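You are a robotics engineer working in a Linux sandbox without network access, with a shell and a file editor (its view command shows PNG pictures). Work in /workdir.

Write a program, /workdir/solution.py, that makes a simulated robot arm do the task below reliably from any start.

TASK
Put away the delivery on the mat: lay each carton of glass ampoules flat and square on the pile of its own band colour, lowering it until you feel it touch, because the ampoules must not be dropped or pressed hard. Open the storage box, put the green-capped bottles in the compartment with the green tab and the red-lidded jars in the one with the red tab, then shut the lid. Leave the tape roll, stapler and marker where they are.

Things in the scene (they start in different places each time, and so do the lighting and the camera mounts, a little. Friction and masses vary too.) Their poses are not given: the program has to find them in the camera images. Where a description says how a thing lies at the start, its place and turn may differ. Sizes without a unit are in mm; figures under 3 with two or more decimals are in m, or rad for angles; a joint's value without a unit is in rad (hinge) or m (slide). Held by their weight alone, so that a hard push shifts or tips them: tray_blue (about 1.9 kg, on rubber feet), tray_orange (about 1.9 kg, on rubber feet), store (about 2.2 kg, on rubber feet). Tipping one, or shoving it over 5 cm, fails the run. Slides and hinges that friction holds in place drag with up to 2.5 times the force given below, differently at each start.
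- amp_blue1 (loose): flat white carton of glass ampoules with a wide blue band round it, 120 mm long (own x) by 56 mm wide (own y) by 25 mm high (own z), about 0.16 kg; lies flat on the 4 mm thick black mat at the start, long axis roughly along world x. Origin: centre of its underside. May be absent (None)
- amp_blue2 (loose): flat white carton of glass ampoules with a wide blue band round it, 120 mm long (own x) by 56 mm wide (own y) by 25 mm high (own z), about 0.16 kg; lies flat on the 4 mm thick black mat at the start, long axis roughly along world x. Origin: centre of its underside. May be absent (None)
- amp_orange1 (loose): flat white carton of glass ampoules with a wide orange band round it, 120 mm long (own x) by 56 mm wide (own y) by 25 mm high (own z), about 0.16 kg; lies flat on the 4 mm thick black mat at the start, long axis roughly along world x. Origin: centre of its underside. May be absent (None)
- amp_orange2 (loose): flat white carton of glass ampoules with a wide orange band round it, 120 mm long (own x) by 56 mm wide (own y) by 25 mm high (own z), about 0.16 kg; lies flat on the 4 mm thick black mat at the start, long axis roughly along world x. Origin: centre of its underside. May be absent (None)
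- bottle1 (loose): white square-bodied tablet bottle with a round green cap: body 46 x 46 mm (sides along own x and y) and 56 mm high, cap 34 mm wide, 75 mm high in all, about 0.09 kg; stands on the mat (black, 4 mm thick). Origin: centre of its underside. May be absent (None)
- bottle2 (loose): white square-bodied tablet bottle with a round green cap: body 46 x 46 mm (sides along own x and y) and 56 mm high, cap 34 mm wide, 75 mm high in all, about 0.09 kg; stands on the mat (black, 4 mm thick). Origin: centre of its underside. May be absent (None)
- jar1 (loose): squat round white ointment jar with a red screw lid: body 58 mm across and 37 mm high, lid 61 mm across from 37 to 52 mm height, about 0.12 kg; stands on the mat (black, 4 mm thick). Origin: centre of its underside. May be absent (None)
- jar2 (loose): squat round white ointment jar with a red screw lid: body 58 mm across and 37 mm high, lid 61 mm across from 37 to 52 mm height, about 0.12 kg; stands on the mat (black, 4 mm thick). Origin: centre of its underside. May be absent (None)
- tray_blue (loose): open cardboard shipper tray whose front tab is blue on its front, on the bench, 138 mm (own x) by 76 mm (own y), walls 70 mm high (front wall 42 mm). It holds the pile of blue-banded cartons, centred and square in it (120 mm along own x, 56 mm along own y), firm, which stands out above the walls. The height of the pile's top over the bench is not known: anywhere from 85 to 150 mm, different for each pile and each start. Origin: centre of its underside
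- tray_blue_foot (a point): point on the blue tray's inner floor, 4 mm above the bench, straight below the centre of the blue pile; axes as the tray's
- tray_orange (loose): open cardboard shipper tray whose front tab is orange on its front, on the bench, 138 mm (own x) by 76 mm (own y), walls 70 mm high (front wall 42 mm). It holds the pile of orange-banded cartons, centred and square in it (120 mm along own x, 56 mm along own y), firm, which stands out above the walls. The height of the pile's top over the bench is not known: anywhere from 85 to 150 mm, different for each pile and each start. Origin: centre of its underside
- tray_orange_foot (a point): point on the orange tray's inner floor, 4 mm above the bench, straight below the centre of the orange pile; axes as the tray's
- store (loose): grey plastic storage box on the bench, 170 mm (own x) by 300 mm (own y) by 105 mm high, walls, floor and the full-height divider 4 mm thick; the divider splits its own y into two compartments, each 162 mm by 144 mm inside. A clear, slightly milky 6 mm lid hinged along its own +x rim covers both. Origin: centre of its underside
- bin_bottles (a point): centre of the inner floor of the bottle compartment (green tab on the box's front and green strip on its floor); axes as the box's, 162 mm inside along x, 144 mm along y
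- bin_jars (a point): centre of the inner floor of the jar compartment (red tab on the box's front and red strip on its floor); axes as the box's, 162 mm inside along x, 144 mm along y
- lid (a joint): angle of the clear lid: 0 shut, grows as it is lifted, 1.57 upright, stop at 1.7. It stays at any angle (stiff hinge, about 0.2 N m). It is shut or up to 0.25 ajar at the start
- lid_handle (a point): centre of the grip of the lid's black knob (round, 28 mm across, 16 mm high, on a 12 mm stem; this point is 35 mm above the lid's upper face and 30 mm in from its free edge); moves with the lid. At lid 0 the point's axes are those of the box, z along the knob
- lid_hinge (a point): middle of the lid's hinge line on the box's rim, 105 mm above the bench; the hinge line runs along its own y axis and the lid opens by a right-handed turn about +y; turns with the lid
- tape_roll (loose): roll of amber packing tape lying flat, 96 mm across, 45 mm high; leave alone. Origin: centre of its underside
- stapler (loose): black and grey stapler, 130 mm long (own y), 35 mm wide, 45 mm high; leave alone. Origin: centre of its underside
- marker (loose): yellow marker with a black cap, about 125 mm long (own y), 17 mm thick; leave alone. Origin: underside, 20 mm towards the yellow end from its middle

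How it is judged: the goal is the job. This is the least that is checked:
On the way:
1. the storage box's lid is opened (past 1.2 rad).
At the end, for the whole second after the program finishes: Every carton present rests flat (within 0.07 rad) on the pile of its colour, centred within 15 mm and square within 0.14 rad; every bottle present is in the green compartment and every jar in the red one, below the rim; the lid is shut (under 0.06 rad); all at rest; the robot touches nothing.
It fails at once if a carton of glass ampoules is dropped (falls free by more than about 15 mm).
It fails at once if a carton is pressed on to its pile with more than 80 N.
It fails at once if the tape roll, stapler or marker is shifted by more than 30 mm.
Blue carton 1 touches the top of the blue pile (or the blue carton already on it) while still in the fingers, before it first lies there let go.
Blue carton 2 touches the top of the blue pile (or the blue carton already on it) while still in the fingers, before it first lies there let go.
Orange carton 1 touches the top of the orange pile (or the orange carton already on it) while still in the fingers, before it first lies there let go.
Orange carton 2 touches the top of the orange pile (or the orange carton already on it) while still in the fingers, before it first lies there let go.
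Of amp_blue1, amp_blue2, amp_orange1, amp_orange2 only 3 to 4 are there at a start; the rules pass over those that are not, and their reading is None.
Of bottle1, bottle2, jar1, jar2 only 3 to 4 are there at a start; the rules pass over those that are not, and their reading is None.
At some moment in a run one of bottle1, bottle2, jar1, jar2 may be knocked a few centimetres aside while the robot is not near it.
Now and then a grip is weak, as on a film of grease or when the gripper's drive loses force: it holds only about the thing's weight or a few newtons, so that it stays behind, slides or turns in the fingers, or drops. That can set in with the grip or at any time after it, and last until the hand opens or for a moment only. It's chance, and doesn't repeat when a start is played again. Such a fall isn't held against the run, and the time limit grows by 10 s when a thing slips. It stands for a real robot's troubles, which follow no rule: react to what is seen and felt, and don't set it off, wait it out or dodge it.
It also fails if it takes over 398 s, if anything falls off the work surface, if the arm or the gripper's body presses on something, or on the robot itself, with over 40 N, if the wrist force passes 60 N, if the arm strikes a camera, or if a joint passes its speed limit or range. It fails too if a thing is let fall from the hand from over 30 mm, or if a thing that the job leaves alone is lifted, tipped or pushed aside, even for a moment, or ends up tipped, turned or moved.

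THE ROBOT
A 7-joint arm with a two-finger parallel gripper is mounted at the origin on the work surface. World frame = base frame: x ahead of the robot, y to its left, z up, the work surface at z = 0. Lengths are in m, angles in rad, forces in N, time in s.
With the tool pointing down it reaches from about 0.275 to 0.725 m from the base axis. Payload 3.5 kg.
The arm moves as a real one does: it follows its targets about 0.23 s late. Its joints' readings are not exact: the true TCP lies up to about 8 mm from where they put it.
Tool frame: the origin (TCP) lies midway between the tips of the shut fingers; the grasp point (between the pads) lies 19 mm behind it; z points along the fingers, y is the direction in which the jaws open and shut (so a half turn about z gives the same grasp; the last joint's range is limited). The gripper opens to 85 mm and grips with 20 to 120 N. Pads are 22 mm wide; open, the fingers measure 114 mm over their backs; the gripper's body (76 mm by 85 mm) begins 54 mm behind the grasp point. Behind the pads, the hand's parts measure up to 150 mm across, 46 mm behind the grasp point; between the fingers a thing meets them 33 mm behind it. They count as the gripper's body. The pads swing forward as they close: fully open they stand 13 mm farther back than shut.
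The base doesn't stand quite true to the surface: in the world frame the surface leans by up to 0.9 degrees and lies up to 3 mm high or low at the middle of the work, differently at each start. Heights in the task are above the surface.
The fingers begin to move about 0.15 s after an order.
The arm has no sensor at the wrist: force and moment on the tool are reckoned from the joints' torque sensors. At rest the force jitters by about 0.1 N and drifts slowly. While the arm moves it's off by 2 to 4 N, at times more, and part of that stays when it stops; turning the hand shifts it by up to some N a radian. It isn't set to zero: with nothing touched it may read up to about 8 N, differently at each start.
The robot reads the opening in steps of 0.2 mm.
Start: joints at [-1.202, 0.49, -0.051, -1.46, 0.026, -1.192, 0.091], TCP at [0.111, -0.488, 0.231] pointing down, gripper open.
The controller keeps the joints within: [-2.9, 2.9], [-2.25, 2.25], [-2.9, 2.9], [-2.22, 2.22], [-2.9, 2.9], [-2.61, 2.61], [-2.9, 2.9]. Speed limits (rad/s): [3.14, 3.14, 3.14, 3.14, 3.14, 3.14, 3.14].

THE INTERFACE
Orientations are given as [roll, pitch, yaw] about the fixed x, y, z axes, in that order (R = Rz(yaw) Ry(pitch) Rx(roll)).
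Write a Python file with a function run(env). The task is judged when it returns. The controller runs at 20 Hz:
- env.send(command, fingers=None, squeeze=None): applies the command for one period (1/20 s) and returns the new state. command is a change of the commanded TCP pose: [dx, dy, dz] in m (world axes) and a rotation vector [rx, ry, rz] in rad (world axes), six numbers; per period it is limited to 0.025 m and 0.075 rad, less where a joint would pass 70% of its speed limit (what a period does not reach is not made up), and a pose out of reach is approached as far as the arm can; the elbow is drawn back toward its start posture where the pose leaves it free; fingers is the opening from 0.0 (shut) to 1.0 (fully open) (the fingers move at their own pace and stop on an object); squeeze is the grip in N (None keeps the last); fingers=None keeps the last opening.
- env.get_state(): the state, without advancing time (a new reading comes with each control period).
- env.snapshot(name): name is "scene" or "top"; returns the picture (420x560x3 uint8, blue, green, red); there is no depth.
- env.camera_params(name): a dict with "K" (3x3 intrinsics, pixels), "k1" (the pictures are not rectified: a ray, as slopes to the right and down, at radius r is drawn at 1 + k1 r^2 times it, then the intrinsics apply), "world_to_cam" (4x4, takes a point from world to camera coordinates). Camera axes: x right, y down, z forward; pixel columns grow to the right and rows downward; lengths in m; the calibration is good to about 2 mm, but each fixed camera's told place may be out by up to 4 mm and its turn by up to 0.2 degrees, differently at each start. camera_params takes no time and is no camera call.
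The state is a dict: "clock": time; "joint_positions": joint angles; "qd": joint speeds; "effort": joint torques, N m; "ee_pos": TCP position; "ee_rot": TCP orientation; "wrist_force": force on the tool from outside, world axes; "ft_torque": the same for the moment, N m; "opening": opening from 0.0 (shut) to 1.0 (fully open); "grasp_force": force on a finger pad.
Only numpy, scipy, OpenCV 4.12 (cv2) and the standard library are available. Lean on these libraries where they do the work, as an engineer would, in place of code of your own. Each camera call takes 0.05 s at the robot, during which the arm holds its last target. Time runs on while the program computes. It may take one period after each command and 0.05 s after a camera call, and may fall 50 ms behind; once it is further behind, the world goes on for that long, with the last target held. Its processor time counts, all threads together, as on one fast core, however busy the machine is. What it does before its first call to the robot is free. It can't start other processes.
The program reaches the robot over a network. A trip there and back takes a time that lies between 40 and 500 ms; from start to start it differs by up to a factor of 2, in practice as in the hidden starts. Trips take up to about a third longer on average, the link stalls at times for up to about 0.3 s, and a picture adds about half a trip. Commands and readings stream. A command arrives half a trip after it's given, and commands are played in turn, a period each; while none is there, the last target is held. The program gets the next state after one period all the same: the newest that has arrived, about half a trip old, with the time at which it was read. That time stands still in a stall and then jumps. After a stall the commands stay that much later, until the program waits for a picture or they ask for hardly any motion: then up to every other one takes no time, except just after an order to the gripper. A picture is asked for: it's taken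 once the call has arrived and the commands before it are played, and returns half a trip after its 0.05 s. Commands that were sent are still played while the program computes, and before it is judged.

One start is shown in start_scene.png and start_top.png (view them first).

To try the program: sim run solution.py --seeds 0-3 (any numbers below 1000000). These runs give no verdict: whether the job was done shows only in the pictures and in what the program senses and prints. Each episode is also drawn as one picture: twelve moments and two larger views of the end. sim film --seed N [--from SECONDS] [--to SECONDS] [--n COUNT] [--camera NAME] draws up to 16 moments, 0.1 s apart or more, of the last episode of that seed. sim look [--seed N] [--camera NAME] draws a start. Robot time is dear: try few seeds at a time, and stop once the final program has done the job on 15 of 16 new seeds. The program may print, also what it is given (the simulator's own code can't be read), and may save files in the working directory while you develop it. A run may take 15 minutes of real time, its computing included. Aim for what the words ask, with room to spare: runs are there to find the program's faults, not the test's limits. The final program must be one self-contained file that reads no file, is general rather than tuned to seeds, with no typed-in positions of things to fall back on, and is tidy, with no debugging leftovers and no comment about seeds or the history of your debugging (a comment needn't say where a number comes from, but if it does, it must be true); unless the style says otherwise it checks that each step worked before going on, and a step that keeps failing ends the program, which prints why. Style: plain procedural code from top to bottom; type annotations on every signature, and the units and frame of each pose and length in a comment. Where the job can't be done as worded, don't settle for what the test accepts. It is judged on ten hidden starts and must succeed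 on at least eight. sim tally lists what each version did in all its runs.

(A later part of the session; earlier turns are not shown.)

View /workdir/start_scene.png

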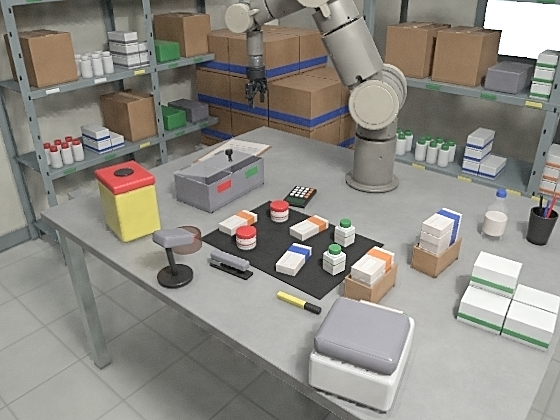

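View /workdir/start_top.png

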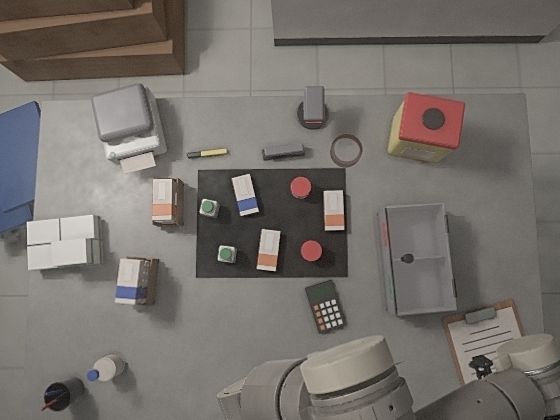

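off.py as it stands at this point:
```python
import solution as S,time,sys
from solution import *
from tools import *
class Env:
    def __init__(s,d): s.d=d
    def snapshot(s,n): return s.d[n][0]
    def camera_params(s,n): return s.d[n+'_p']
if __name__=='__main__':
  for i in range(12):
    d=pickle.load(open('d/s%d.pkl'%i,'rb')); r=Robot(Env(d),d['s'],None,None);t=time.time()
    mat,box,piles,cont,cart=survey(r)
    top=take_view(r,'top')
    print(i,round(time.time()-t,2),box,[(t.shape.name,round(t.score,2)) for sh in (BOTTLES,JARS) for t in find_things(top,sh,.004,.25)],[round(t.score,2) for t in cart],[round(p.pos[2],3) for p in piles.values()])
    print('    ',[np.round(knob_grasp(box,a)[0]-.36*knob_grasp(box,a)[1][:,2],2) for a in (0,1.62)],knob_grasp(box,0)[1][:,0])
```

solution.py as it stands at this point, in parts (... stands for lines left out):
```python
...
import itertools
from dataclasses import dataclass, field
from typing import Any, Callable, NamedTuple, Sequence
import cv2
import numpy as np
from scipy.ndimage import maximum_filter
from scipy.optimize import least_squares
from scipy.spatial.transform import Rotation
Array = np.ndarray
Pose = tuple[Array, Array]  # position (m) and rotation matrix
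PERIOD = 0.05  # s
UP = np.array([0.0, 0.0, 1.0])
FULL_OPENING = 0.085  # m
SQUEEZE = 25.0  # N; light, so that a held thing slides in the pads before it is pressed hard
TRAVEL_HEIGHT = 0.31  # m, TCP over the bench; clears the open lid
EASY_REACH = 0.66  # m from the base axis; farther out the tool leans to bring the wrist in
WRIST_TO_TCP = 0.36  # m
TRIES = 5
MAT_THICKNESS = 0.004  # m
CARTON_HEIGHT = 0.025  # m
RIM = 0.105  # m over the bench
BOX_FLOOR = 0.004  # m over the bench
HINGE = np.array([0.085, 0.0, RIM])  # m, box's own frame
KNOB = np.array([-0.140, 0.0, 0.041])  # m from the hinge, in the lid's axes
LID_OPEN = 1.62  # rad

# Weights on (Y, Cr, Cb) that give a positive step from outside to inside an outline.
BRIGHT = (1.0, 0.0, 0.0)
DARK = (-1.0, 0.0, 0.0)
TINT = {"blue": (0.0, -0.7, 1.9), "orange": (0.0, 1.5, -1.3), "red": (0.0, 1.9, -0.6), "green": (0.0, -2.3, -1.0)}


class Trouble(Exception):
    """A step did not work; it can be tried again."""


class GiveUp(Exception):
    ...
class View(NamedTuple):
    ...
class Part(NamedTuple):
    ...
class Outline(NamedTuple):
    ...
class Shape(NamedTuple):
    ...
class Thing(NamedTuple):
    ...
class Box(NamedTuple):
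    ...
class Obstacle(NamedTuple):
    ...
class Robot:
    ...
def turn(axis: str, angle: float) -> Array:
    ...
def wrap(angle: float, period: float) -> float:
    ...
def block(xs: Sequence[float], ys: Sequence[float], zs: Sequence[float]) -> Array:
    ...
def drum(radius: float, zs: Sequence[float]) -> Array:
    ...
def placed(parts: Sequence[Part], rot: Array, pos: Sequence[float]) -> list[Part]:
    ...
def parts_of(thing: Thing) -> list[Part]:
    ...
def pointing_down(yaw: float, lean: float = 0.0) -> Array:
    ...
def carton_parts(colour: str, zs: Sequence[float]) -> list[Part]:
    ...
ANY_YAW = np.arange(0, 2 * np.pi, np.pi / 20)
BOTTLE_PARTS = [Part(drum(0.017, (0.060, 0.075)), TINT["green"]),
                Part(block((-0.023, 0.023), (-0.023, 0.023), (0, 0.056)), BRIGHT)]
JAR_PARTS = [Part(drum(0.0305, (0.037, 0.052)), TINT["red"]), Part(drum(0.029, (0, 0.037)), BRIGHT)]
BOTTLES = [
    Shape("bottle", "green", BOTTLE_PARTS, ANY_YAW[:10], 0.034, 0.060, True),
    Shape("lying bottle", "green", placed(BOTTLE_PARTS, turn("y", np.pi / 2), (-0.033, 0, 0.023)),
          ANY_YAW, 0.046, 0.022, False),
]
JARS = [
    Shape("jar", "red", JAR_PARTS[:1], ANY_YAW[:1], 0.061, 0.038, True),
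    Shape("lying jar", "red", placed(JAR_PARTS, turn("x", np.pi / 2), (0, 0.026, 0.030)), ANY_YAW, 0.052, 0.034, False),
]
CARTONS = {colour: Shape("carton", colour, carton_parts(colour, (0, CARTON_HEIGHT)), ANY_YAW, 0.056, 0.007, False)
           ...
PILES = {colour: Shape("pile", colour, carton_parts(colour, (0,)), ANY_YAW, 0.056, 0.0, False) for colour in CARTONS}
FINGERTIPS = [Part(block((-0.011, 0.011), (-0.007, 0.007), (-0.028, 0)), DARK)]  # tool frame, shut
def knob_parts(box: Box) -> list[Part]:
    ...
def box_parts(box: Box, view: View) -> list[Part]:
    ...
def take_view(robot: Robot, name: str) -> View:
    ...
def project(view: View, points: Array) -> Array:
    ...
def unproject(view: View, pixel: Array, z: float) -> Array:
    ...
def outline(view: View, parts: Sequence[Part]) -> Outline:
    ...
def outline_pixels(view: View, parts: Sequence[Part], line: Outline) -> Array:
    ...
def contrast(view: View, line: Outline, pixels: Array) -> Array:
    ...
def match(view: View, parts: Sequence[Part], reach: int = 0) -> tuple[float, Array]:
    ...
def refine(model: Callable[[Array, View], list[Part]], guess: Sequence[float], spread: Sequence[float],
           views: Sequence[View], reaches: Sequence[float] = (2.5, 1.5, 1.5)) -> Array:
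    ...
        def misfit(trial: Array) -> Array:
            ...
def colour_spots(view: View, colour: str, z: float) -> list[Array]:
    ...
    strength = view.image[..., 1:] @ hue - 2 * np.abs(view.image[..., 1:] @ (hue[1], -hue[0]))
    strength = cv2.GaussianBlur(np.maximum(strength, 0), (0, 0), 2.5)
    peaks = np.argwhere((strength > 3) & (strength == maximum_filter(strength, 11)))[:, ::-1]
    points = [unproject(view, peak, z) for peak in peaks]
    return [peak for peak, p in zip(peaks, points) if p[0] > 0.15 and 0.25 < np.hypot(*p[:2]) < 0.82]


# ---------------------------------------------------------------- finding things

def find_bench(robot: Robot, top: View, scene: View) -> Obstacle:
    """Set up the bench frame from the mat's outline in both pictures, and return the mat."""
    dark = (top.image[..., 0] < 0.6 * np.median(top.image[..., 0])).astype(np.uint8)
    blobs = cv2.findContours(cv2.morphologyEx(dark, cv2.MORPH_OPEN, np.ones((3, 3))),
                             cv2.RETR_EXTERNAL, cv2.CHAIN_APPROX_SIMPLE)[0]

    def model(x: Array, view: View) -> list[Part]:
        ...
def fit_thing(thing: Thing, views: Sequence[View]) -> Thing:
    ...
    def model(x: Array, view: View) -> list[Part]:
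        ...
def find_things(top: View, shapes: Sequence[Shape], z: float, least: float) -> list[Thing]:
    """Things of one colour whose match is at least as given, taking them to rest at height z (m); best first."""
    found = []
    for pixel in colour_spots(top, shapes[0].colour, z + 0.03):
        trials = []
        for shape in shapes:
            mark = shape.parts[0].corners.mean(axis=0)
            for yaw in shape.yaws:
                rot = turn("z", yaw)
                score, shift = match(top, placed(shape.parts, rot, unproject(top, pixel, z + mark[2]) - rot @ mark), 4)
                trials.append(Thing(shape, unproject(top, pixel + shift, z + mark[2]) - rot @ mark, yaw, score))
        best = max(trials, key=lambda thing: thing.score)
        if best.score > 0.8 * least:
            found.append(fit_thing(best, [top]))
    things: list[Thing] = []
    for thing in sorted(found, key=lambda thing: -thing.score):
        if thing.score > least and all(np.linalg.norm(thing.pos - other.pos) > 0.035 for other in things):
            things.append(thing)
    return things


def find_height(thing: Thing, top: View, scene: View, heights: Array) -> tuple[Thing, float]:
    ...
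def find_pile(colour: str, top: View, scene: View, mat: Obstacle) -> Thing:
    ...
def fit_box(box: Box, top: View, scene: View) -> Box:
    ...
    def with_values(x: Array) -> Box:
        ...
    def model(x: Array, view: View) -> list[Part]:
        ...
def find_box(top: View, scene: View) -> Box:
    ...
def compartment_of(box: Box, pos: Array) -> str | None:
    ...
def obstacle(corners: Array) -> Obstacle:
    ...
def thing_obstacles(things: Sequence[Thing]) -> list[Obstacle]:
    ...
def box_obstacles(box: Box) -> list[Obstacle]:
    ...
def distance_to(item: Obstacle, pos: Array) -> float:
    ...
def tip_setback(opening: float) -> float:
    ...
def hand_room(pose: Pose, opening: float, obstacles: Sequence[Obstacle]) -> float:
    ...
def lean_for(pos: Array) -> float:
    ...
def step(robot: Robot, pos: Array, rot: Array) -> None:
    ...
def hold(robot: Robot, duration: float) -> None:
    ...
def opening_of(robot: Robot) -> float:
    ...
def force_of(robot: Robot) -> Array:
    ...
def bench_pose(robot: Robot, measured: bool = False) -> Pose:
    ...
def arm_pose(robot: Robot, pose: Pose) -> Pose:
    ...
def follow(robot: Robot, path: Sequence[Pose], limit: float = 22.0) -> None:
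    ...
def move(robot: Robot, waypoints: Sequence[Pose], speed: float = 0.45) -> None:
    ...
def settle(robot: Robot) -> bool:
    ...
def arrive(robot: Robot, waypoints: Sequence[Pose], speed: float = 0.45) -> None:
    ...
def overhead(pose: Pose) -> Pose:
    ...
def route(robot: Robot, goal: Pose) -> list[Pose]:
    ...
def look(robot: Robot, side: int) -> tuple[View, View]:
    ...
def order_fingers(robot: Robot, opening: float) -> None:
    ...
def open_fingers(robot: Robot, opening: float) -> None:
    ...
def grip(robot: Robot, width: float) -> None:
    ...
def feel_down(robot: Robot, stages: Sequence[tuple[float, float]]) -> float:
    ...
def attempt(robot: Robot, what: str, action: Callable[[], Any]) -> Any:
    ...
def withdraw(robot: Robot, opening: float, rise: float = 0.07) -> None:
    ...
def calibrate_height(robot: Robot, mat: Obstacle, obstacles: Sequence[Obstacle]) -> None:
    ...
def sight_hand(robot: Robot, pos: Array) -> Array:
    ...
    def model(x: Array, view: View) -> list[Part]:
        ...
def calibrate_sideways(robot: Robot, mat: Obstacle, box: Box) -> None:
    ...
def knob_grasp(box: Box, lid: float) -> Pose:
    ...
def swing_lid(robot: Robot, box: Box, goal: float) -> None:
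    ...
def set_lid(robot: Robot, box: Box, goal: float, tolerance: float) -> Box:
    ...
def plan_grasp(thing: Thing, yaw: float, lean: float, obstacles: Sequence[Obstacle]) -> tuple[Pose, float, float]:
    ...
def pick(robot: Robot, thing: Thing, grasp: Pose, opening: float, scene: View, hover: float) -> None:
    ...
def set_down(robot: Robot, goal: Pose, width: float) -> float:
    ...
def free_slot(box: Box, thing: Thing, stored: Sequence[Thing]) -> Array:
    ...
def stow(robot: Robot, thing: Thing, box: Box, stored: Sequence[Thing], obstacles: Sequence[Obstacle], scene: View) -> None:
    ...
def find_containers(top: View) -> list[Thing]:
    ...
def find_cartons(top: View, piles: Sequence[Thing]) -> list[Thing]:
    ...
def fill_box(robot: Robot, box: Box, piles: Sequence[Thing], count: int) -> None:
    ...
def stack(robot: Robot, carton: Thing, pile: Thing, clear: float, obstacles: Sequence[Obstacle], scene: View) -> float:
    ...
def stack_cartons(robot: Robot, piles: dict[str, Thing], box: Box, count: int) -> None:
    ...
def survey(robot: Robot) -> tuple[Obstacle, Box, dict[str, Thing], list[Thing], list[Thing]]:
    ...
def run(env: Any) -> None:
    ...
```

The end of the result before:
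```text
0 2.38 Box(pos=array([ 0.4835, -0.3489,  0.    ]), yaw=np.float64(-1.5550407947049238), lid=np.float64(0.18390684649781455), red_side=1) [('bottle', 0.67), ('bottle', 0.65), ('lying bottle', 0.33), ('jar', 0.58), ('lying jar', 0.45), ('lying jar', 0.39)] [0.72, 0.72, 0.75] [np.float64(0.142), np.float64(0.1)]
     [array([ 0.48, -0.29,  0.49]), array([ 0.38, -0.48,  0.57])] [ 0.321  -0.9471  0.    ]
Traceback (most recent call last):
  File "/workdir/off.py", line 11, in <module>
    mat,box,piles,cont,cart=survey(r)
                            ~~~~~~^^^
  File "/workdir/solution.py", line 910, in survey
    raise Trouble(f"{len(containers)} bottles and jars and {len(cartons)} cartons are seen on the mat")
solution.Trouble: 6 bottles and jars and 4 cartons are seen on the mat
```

```bash
cd /workdir; wc solution.py; cat > off2.py <<'E'
from off import *
for i in range(12):
    d=pickle.load(open('d/s%d.pkl'%i,'rb')); r=Robot(Env(d),d['s'],None,None)
    top=take_view(r,'top')
    print(i,[(t.shape.name,np.round(t.pos[:2],2).tolist(),[round(match(top,[p])[0],2) for p in parts_of(t)]) for sh in (BOTTLES,JARS) for t in find_things(top,sh,.004,.25)])
    for t in find_things(top,JARS[:1],.004,.2)+find_things(top,[CARTONS['orange']],.004,.45):
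        u=project(top,parts_of(t)[0].corners.mean(0)).astype(int); c=top.image[u[1]-2:u[1]+3,u[0]-2:u[0]+3].mean((0,1)); print('    ',t.shape.name,round(t.score,2),c.round(),np.degrees(np.arctan2(c[2],c[1])).round(),end='')
    print()
E
python3 off2.py
```

```text
  929  5761 45412 solution.py
0 [('bottle', [0.61, -0.14], [0.44, 0.8]), ('bottle', [0.62, 0.09], [0.44, 0.76]), ('lying bottle', [0.31, -0.13], [0.13, 0.43]), ('jar', [0.46, 0.22], [0.58]), ('lying jar', [0.46, 0.09], [0.3, 0.58]), ('lying jar', [0.43, 0.37], [0.25, 0.51])]
     jar 0.58 [131.  45. -14.] -18.0     jar 0.33 [159.  33. -24.] -36.0     jar 0.3 [176.  27. -19.] -35.0     carton 0.75 [159.  33. -24.] -36.0     carton 0.58 [175.  31. -21.] -35.0
1 [('bottle', [0.46, 0.09], [0.46, 0.83]), ('bottle', [0.45, -0.02], [0.45, 0.83]), ('lying bottle', [0.3, -0.11], [0.18, 0.39]), ('jar', [0.62, -0.03], [0.61]), ('jar', [0.61, -0.14], [0.6]), ('lying jar', [0.45, 0.22], [0.3, 0.55]), ('lying jar', [0.57, 0.22], [0.16, 0.66]), ('lying jar', [0.38, 0.39], [0.3, 0.52]), ('lying jar', [0.21, -0.5], [0.1, 0.47])]
     jar 0.61 [132.  52. -16.] -17.0     jar 0.6 [134.  50. -16.] -18.0     jar 0.34 [165.  35. -24.] -35.0     jar 0.33 [174.  35. -24.] -34.0     jar 0.33 [169.  32. -22.] -34.0     carton 0.76 [166.  36. -25.] -35.0     carton 0.75 [171.  36. -24.] -34.0     carton 0.55 [176.  37. -25.] -34.0
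2 [('bottle', [0.5, -0.02], [0.44, 0.83]), ('lying bottle', [0.29, -0.14], [-0.02, 0.53]), ('jar', [0.6, -0.13], [0.55]), ('jar', [0.44, 0.06], [0.54]), ('lying jar', [0.47, -0.11], [0.31, 0.54]), ('lying jar', [0.62, -0.02], [0.23, 0.54]), ('lying jar', [0.56, 0.45], [0.23, 0.45])]
     jar 0.55 [107.  40. -13.] -18.0     jar 0.54 [111.  39. -13.] -18.0     jar 0.34 [143.  31. -23.] -36.0     jar 0.31 [151.  32. -24.] -36.0     jar 0.27 [190.  24. -16.] -33.0     carton 0.74 [143.  32. -23.] -36.0     carton 0.74 [151.  32. -24.] -36.0     carton 0.52 [190.  24. -16.] -33.0
3 [('bottle', [0.45, -0.11], [0.45, 0.81]), ('bottle', [0.56, -0.14], [0.46, 0.78]), ('lying bottle', [0.31, -0.14], [0.09, 0.42]), ('jar', [0.59, 0.19], [0.56]), ('lying jar', [0.56, -0.03], [0.26, 0.57]), ('lying jar', [0.47, 0.16], [0.29, 0.54]), ('lying jar', [0.39, 0.4], [0.29, 0.49])]
     jar 0.56 [120.  42. -13.] -18.0     jar 0.33 [146.  32. -22.] -34.0     jar 0.32 [143.  32. -22.] -35.0     jar 0.3 [145.  33. -23.] -35.0     carton 0.75 [143.  32. -22.] -35.0     carton 0.74 [146.  32. -22.] -35.0     carton 0.5 [145.  33. -23.] -35.0
4 [('bottle', [0.46, 0.21], [0.44, 0.81]), ('bottle', [0.63, -0.15], [0.38, 0.79]), ('lying bottle', [0.3, -0.13], [0.18, 0.46]), ('jar', [0.46, -0.03], [0.54]), ('jar', [0.62, 0.09], [0.53]), ('lying jar', [0.46, -0.15], [0.3, 0.55]), ('lying jar', [0.58, 0.21], [0.15, 0.65]), ('lying jar', [0.42, 0.38], [0.28, 0.51])]
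     jar 0.54 [101.  38. -12.] -18.0     jar 0.53 [ 94.  38. -12.] -18.0     jar 0.33 [153.  32. -20.] -33.0     jar 0.32 [141.  34. -22.] -33.0     jar 0.32 [147.  37. -24.] -33.0     carton 0.75 [154.  34. -22.] -33.0     carton 0.73 [141.  34. -22.] -33.0     carton 0.48 [147.  37. -24.] -33.0
5 [('bottle', [0.61, -0.15], [0.46, 0.81]), ('bottle', [0.55, 0.12], [0.47, 0.79]), ('lying bottle', [0.31, -0.13], [0.13, 0.42]), ('jar', [0.6, -0.05], [0.58]), ('jar', [0.5, 0.05], [0.58]), ('lying jar', [0.46, 0.19], [0.34, 0.49]), ('lying jar', [0.3, 0.39], [0.25, 0.44])]
     jar 0.58 [113.  45. -14.] -18.0     jar 0.58 [117.  44. -14.] -18.0     jar 0.34 [151.  34. -21.] -32.0     jar 0.29 [175.  28. -17.] -31.0     carton 0.75 [151.  34. -21.] -32.0     carton 0.57 [177.  28. -17.] -30.0
6 [('bottle', [0.66, 0.06], [0.43, 0.77]), ('bottle', [0.47, -0.12], [0.36, 0.77]), ('lying bottle', [0.31, -0.14], [0.14, 0.43]), ('jar', [0.58, 0.18], [0.57]), ('jar', [0.45, 0.08], [0.53]), ('lying jar', [0.44, 0.21], [0.28, 0.55]), ('lying jar', [0.62, -0.05], [0.19, 0.55]), ('lying jar', [0.44, 0.47], [0.25, 0.48])]
     jar 0.57 [117.  44. -14.] -17.0     jar 0.53 [108.  39. -12.] -17.0     jar 0.3 [164.  23. -17.] -36.0     jar 0.3 [148.  29. -21.] -36.0     jar 0.28 [119.  24. -17.] -36.0     carton 0.7 [153.  31. -22.] -35.0     carton 0.69 [121.  25. -18.] -36.0     carton 0.47 [149.  32. -24.] -36.0
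7 [('bottle', [0.63, -0.15], [0.46, 0.78]), ('bottle', [0.61, -0.04], [0.46, 0.78]), ('lying bottle', [0.3, -0.12], [0.14, 0.41]), ('jar', [0.45, -0.03], [0.58]), ('jar', [0.45, 0.21], [0.58]), ('lying jar', [0.46, 0.09], [0.31, 0.55]), ('lying jar', [0.62, 0.21], [0.25, 0.55]), ('lying jar', [0.38, 0.39], [0.27, 0.48])]
     jar 0.58 [115.  45. -15.] -18.0     jar 0.58 [118.  45. -15.] -18.0     jar 0.32 [156.  28. -21.] -37.0     jar 0.3 [146.  30. -23.] -37.0     jar 0.29 [151.  26. -19.] -37.0     carton 0.74 [146.  30. -23.] -37.0     carton 0.73 [155.  31. -23.] -36.0     carton 0.53 [147.  32. -24.] -37.0
8 [('bottle', [0.44, -0.03], [0.42, 0.81]), ('lying bottle', [0.31, -0.13], [0.15, 0.43]), ('jar', [0.66, -0.11], [0.55]), ('jar', [0.67, 0.06], [0.55]), ('lying jar', [0.44, -0.11], [0.14, 0.63]), ('lying jar', [0.53, 0.12], [0.29, 0.5]), ('lying jar', [0.58, 0.36], [0.3, 0.42]), ('lying jar', [0.24, -0.51], [0.23, 0.27])]
     jar 0.55 [110.  41. -13.] -17.0     jar 0.55 [109.  40. -13.] -17.0     jar 0.31 [121.  27. -19.] -35.0     jar 0.28 [122.  27. -18.] -34.0     jar 0.26 [121.  23. -16.] -35.0     carton 0.72 [122.  28. -19.] -35.0     carton 0.71 [122.  27. -18.] -34.0     carton 0.5 [120.  28. -20.] -35.0
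9 [('bottle', [0.54, 0.17], [0.47, 0.79]), ('bottle', [0.67, 0.18], [0.48, 0.75]), ('lying bottle', [0.31, -0.13], [0.13, 0.42]), ('jar', [0.6, -0.1], [0.53]), ('lying jar', [0.47, 0.07], [0.29, 0.56]), ('lying jar', [0.48, -0.12], [0.3, 0.53]), ('lying jar', [0.42, 0.39], [0.29, 0.51])]
     jar 0.53 [102.  38. -12.] -17.0     jar 0.34 [152.  33. -22.] -34.0     jar 0.33 [141.  30. -20.] -34.0     jar 0.25 [172.  31. -19.] -32.0     carton 0.75 [153.  33. -22.] -34.0     carton 0.75 [142.  33. -22.] -34.0     carton 0.57 [171.  30. -19.] -32.0
10 [('bottle', [0.46, 0.1], [0.4, 0.79]), ('bottle', [0.62, 0.09], [0.41, 0.77]), ('lying bottle', [0.31, -0.13], [0.09, 0.41]), ('jar', [0.62, 0.21], [0.54]), ('jar', [0.46, -0.04], [0.53]), ('lying jar', [0.46, 0.21], [0.27, 0.54]), ('lying jar', [0.56, 0.39], [0.34, 0.43])]
     jar 0.54 [112.  40. -13.] -19.0     jar 0.53 [109.  39. -12.] -18.0     jar 0.34 [148.  33. -22.] -33.0     jar 0.33 [151.  32. -21.] -33.0     carton 0.72 [151.  32. -21.] -33.0     carton 0.49 [148.  33. -22.] -33.0
11 [('bottle', [0.5, -0.16], [0.44, 0.82]), ('bottle', [0.61, -0.02], [0.42, 0.8]), ('lying bottle', [0.3, -0.12], [0.17, 0.42]), ('jar', [0.56, 0.18], [0.48]), ('jar', [0.45, 0.2], [0.47]), ('lying jar', [0.46, -0.04], [0.33, 0.55]), ('lying jar', [0.4, 0.37], [0.28, 0.5])]
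     jar 0.48 [ 83.  31. -10.] -17.0     jar 0.47 [82. 30. -9.] -17.0     jar 0.34 [158.  37. -23.] -32.0     jar 0.32 [158.  31. -19.] -32.0     carton 0.75 [158.  37. -23.] -32.0     carton 0.55 [152.  37. -23.] -32.0
```

```bash
cd /workdir; python3 - <<'E'
s=open('solution.py').read()
s=s.replace('''TINT = {"blue": (0.0, -0.7, 1.9), "orange": (0.0, 1.5, -1.3), "red": (0.0, 1.9, -0.6), "green": (0.0, -2.3, -1.0)}''',
'''TINT = {"blue": (0.0, -0.9, 2.8), "orange": (0.0, 2.5, -1.7), "red": (0.0, 2.9, -0.9), "green": (0.0, -3.8, -1.6)}''')
s=s.replace('''# ---------------------------------------------------------------- finding things
''','''def shows_colour(view: View, thing: Thing) -> bool:
    """Whether the middle of a thing's coloured part has the hue that it should."""
    corners = parts_of(thing)[0].corners
    pixels = project(view, 0.35 * corners + 0.65 * corners.mean(axis=0)).astype(np.float32)
    chroma = np.median(cv2.remap(view.image, pixels[None], None, cv2.INTER_LINEAR)[0, :, 1:], axis=0)
    off_hue = np.angle(complex(*chroma) / complex(*TINT[thing.shape.colour][1:]))  # rad
    return np.linalg.norm(chroma) > 14 and abs(off_hue) < (0.15 if thing.shape.colour in ("red", "orange") else 0.35)


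# ---------------------------------------------------------------- finding things
''')
s=s.replace("if best.score > 0.8 * least:","if best.score > 0.8 * least and shows_colour(top, best):")
open('solution.py','w').write(s)
E
cat > off2.py <<'E'
from off import *
for i in range(12):
    d=pickle.load(open('d/s%d.pkl'%i,'rb')); r=Robot(Env(d),d['s'],None,None)
    top=take_view(r,'top')
    for t in find_things(top,BOTTLES,.004,.2)+find_things(top,JARS,.004,.2)+find_things(top,[CARTONS['blue']],.004,.2)+find_things(top,[CARTONS['orange']],.004,.2):
        u=project(top,parts_of(t)[0].corners.mean(0)).astype(int); c=top.image[u[1]-2:u[1]+3,u[0]-2:u[0]+3].mean((0,1)); print(' |',t.shape.name,round(t.score,2),int(np.hypot(*c[1:])),np.degrees(np.arctan2(c[2],c[1])).round(),end='')
    print()
E
python3 off2.py; python3 off.py
```

```text
 | bottle 0.71 20 -153.0 | bottle 0.69 21 -153.0 | jar 0.68 47 -18.0 | carton 0.75 36 114.0 | carton 0.75 36 114.0 | carton 0.49 37 113.0 | carton 0.78 40 -36.0 | carton 0.61 37 -35.0
 | bottle 0.74 24 -153.0 | bottle 0.74 23 -153.0 | jar 0.7 54 -17.0 | jar 0.69 52 -18.0 | carton 0.77 42 116.0 | carton 0.77 35 115.0 | carton 0.53 45 116.0 | carton 0.79 44 -35.0 | carton 0.79 43 -34.0 | carton 0.59 44 -34.0 | carton 0.21 16 -38.0 | carton 0.2 18 -37.0
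 | bottle 0.73 20 -154.0 | jar 0.65 41 -18.0 | jar 0.65 40 -18.0 | carton 0.76 37 114.0 | carton 0.75 31 112.0 | carton 0.51 35 113.0 | carton 0.78 39 -36.0 | carton 0.78 40 -36.0 | carton 0.55 28 -33.0 | carton 0.22 16 -42.0
 | bottle 0.72 21 -152.0 | bottle 0.71 22 -152.0 | jar 0.66 44 -18.0 | carton 0.73 29 114.0 | carton 0.56 27 113.0 | carton 0.78 38 -35.0 | carton 0.78 38 -35.0 | carton 0.54 39 -35.0
 | bottle 0.72 21 -153.0 | bottle 0.68 16 -151.0 | jar 0.64 40 -18.0 | jar 0.63 39 -18.0 | carton 0.71 25 114.0 | carton 0.58 35 115.0 | carton 0.78 40 -33.0 | carton 0.77 40 -33.0 | carton 0.51 44 -33.0 | carton 0.24 16 -40.0 | carton 0.22 17 -40.0
 | bottle 0.73 23 -155.0 | bottle 0.72 23 -155.0 | jar 0.68 46 -18.0 | jar 0.68 46 -18.0 | carton 0.77 36 114.0 | carton 0.76 36 114.0 | carton 0.58 36 113.0 | carton 0.78 40 -32.0 | carton 0.61 32 -30.0
 | bottle 0.69 19 -154.0 | bottle 0.66 15 -153.0 | jar 0.67 46 -17.0 | jar 0.63 41 -17.0 | carton 0.67 19 110.0 | carton 0.67 21 110.0 | carton 0.49 33 112.0 | carton 0.74 37 -35.0 | carton 0.73 31 -36.0 | carton 0.5 40 -36.0 | carton 0.21 17 -41.0
 | bottle 0.71 23 -153.0 | bottle 0.71 22 -153.0 | jar 0.68 47 -18.0 | jar 0.68 47 -18.0 | carton 0.76 36 114.0 | carton 0.75 36 114.0 | carton 0.55 37 113.0 | carton 0.78 38 -37.0 | carton 0.77 38 -36.0 | carton 0.56 39 -37.0 | carton 0.22 14 -39.0
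 | bottle 0.71 19 -154.0 | jar 0.65 42 -17.0 | jar 0.65 42 -17.0 | carton 0.72 27 113.0 | carton 0.42 23 113.0 | carton 0.75 33 -35.0 | carton 0.75 32 -34.0 | carton 0.54 34 -35.0
 | bottle 0.72 23 -155.0 | bottle 0.69 24 -155.0 | jar 0.63 40 -17.0 | carton 0.74 31 113.0 | carton 0.74 31 113.0 | carton 0.57 32 113.0 | carton 0.78 40 -34.0 | carton 0.78 39 -34.0 | carton 0.6 35 -32.0
 | bottle 0.69 18 -153.0 | bottle 0.69 18 -152.0 | jar 0.64 41 -19.0 | jar 0.64 40 -18.0 | carton 0.74 32 115.0 | carton 0.74 30 114.0 | carton 0.49 33 114.0 | carton 0.75 38 -33.0 | carton 0.52 39 -33.0
 | bottle 0.72 20 -156.0 | bottle 0.71 19 -155.0 | jar 0.58 32 -17.0 | jar 0.57 31 -16.0 | lying jar 0.26 15 -15.0 | carton 0.76 40 115.0 | carton 0.74 34 115.0 | carton 0.57 42 114.0 | carton 0.79 43 -32.0 | carton 0.58 43 -32.0 | carton 0.23 19 -39.0
0 2.28 Box(pos=array([ 0.4835, -0.3489,  0.    ]), yaw=np.float64(-1.554489274742162), lid=np.float64(0.18192560038684544), red_side=1) [('bottle', 0.71), ('bottle', 0.69), ('jar', 0.68)] [0.75, 0.75, 0.78] [np.float64(0.142), np.float64(0.1)]
     [array([ 0.48, -0.29,  0.49]), array([ 0.38, -0.48,  0.57])] [ 0.3219 -0.9468  0.    ]
1 2.81 Box(pos=array([ 0.4809, -0.3285,  0.    ]), yaw=np.float64(-1.6637380463058196), lid=np.float64(0.19131107814195417), red_side=1) [('bottle', 0.74), ('bottle', 0.74), ('jar', 0.7), ('jar', 0.69)] [0.78, 0.77, 0.79, 0.79] [np.float64(0.128), np.float64(0.136)]
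     [array([ 0.49, -0.27,  0.49]), array([ 0.4 , -0.45,  0.58])] [ 0.1185 -0.993   0.    ]
2 2.36 Box(pos=array([ 0.4264, -0.3513,  0.    ]), yaw=np.float64(-1.5948831895612763), lid=np.float64(0.2302854632421903), red_side=1) [('bottle', 0.73), ('jar', 0.65), ('jar', 0.65)] [0.76, 0.75, 0.78, 0.78] [np.float64(0.087), np.float64(0.129)]
     [array([ 0.43, -0.3 ,  0.49]), array([ 0.37, -0.48,  0.58])] [ 0.1349 -0.9909  0.    ]
3 2.17 Box(pos=array([ 0.5358, -0.3547,  0.    ]), yaw=np.float64(-1.4844270341143047), lid=np.float64(0.05758483424575633), red_side=1) [('bottle', 0.72), ('bottle', 0.72), ('jar', 0.66)] [0.74, 0.78, 0.78] [np.float64(0.111), np.float64(0.117)]
     [array([ 0.53, -0.3 ,  0.49]), array([ 0.39, -0.5 ,  0.55])] [ 0.5461 -0.8377  0.    ]
4 2.39 Box(pos=array([ 0.4741, -0.3361,  0.    ]), yaw=np.float64(-1.4948412799709325), lid=np.float64(0.02368645748338961), red_side=1) [('bottle', 0.72), ('bottle', 0.68), ('jar', 0.64), ('jar', 0.63)] [0.7, 0.78, 0.77] [np.float64(0.11), np.float64(0.134)]
     [array([ 0.47, -0.28,  0.49]), array([ 0.39, -0.47,  0.57])] [ 0.3421 -0.9397  0.    ]
5 2.41 Box(pos=array([ 0.4617, -0.4007,  0.    ]), yaw=np.float64(-1.5965256167605244), lid=np.float64(0.18925544186900742), red_side=1) [('bottle', 0.73), ('bottle', 0.72), ('jar', 0.68), ('jar', 0.68)] [0.77, 0.76, 0.78] [np.float64(0.146), np.float64(0.091)]
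     [array([ 0.46, -0.35,  0.49]), array([ 0.33, -0.53,  0.56])] [ 0.3494 -0.937   0.    ]
6 2.59 Box(pos=array([ 0.4582, -0.3571,  0.    ]), yaw=np.float64(-1.6534835103293772), lid=np.float64(0.05349090129363137), red_side=1) [('bottle', 0.69), ('bottle', 0.66), ('jar', 0.67), ('jar', 0.63)] [0.67, 0.67, 0.74, 0.73] [np.float64(0.113), np.float64(0.085)]
     [array([ 0.46, -0.3 ,  0.49]), array([ 0.37, -0.48,  0.58])] [ 0.1502 -0.9887  0.    ]
7 2.66 Box(pos=array([ 0.4765, -0.3492,  0.    ]), yaw=np.float64(-1.6497445243959563), lid=np.float64(0.18435050342333548), red_side=1) [('bottle', 0.71), ('bottle', 0.71), ('jar', 0.68), ('jar', 0.68)] [0.76, 0.75, 0.78, 0.77] [np.float64(0.108), np.float64(0.124)]
     [array([ 0.48, -0.29,  0.49]), array([ 0.38, -0.47,  0.58])] [ 0.1799 -0.9837  0.    ]
8 2.26 Box(pos=array([ 0.4542, -0.3496,  0.    ]), yaw=np.float64(-1.5398496502624384), lid=np.float64(0.012905149496191315), red_side=1) [('bottle', 0.71), ('jar', 0.65), ('jar', 0.65)] [0.72, 0.75, 0.75] [np.float64(0.115), np.float64(0.119)]
     [array([ 0.45, -0.29,  0.49]), array([ 0.38, -0.48,  0.58])] [ 0.2696 -0.963   0.    ]
9 2.36 Box(pos=array([ 0.3969, -0.3484,  0.    ]), yaw=np.float64(-1.5003501334060458), lid=np.float64(0.03894643702926152), red_side=1) [('bottle', 0.72), ('bottle', 0.69), ('jar', 0.63)] [0.74, 0.73, 0.78, 0.78] [np.float64(0.123), np.float64(0.103)]
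     [array([ 0.39, -0.29,  0.49]), array([ 0.37, -0.48,  0.58])] [ 0.1788 -0.9839  0.    ]
10 2.21 Box(pos=array([ 0.5243, -0.3366,  0.    ]), yaw=np.float64(-1.4995758968677921), lid=np.float64(0.10805219953947666), red_side=1) [('bottle', 0.69), ('bottle', 0.69), ('jar', 0.64), ('jar', 0.64)] [0.74, 0.74, 0.75] [np.float64(0.101), np.float64(0.135)]
     [array([ 0.52, -0.28,  0.49]), array([ 0.4 , -0.48,  0.56])] [ 0.4627 -0.8865  0.    ]
11 2.32 Box(pos=array([ 0.5221, -0.3434,  0.    ]), yaw=np.float64(-1.5494882737652733), lid=np.float64(0.2126432953881086), red_side=1) [('bottle', 0.73), ('bottle', 0.71), ('jar', 0.58), ('jar', 0.57), ('lying jar', 0.27)] [0.76, 0.74, 0.79] [np.float64(0.105), np.float64(0.111)]
     [array([ 0.52, -0.29,  0.49]), array([ 0.39, -0.48,  0.56])] [ 0.4115 -0.9114  0.    ]
```

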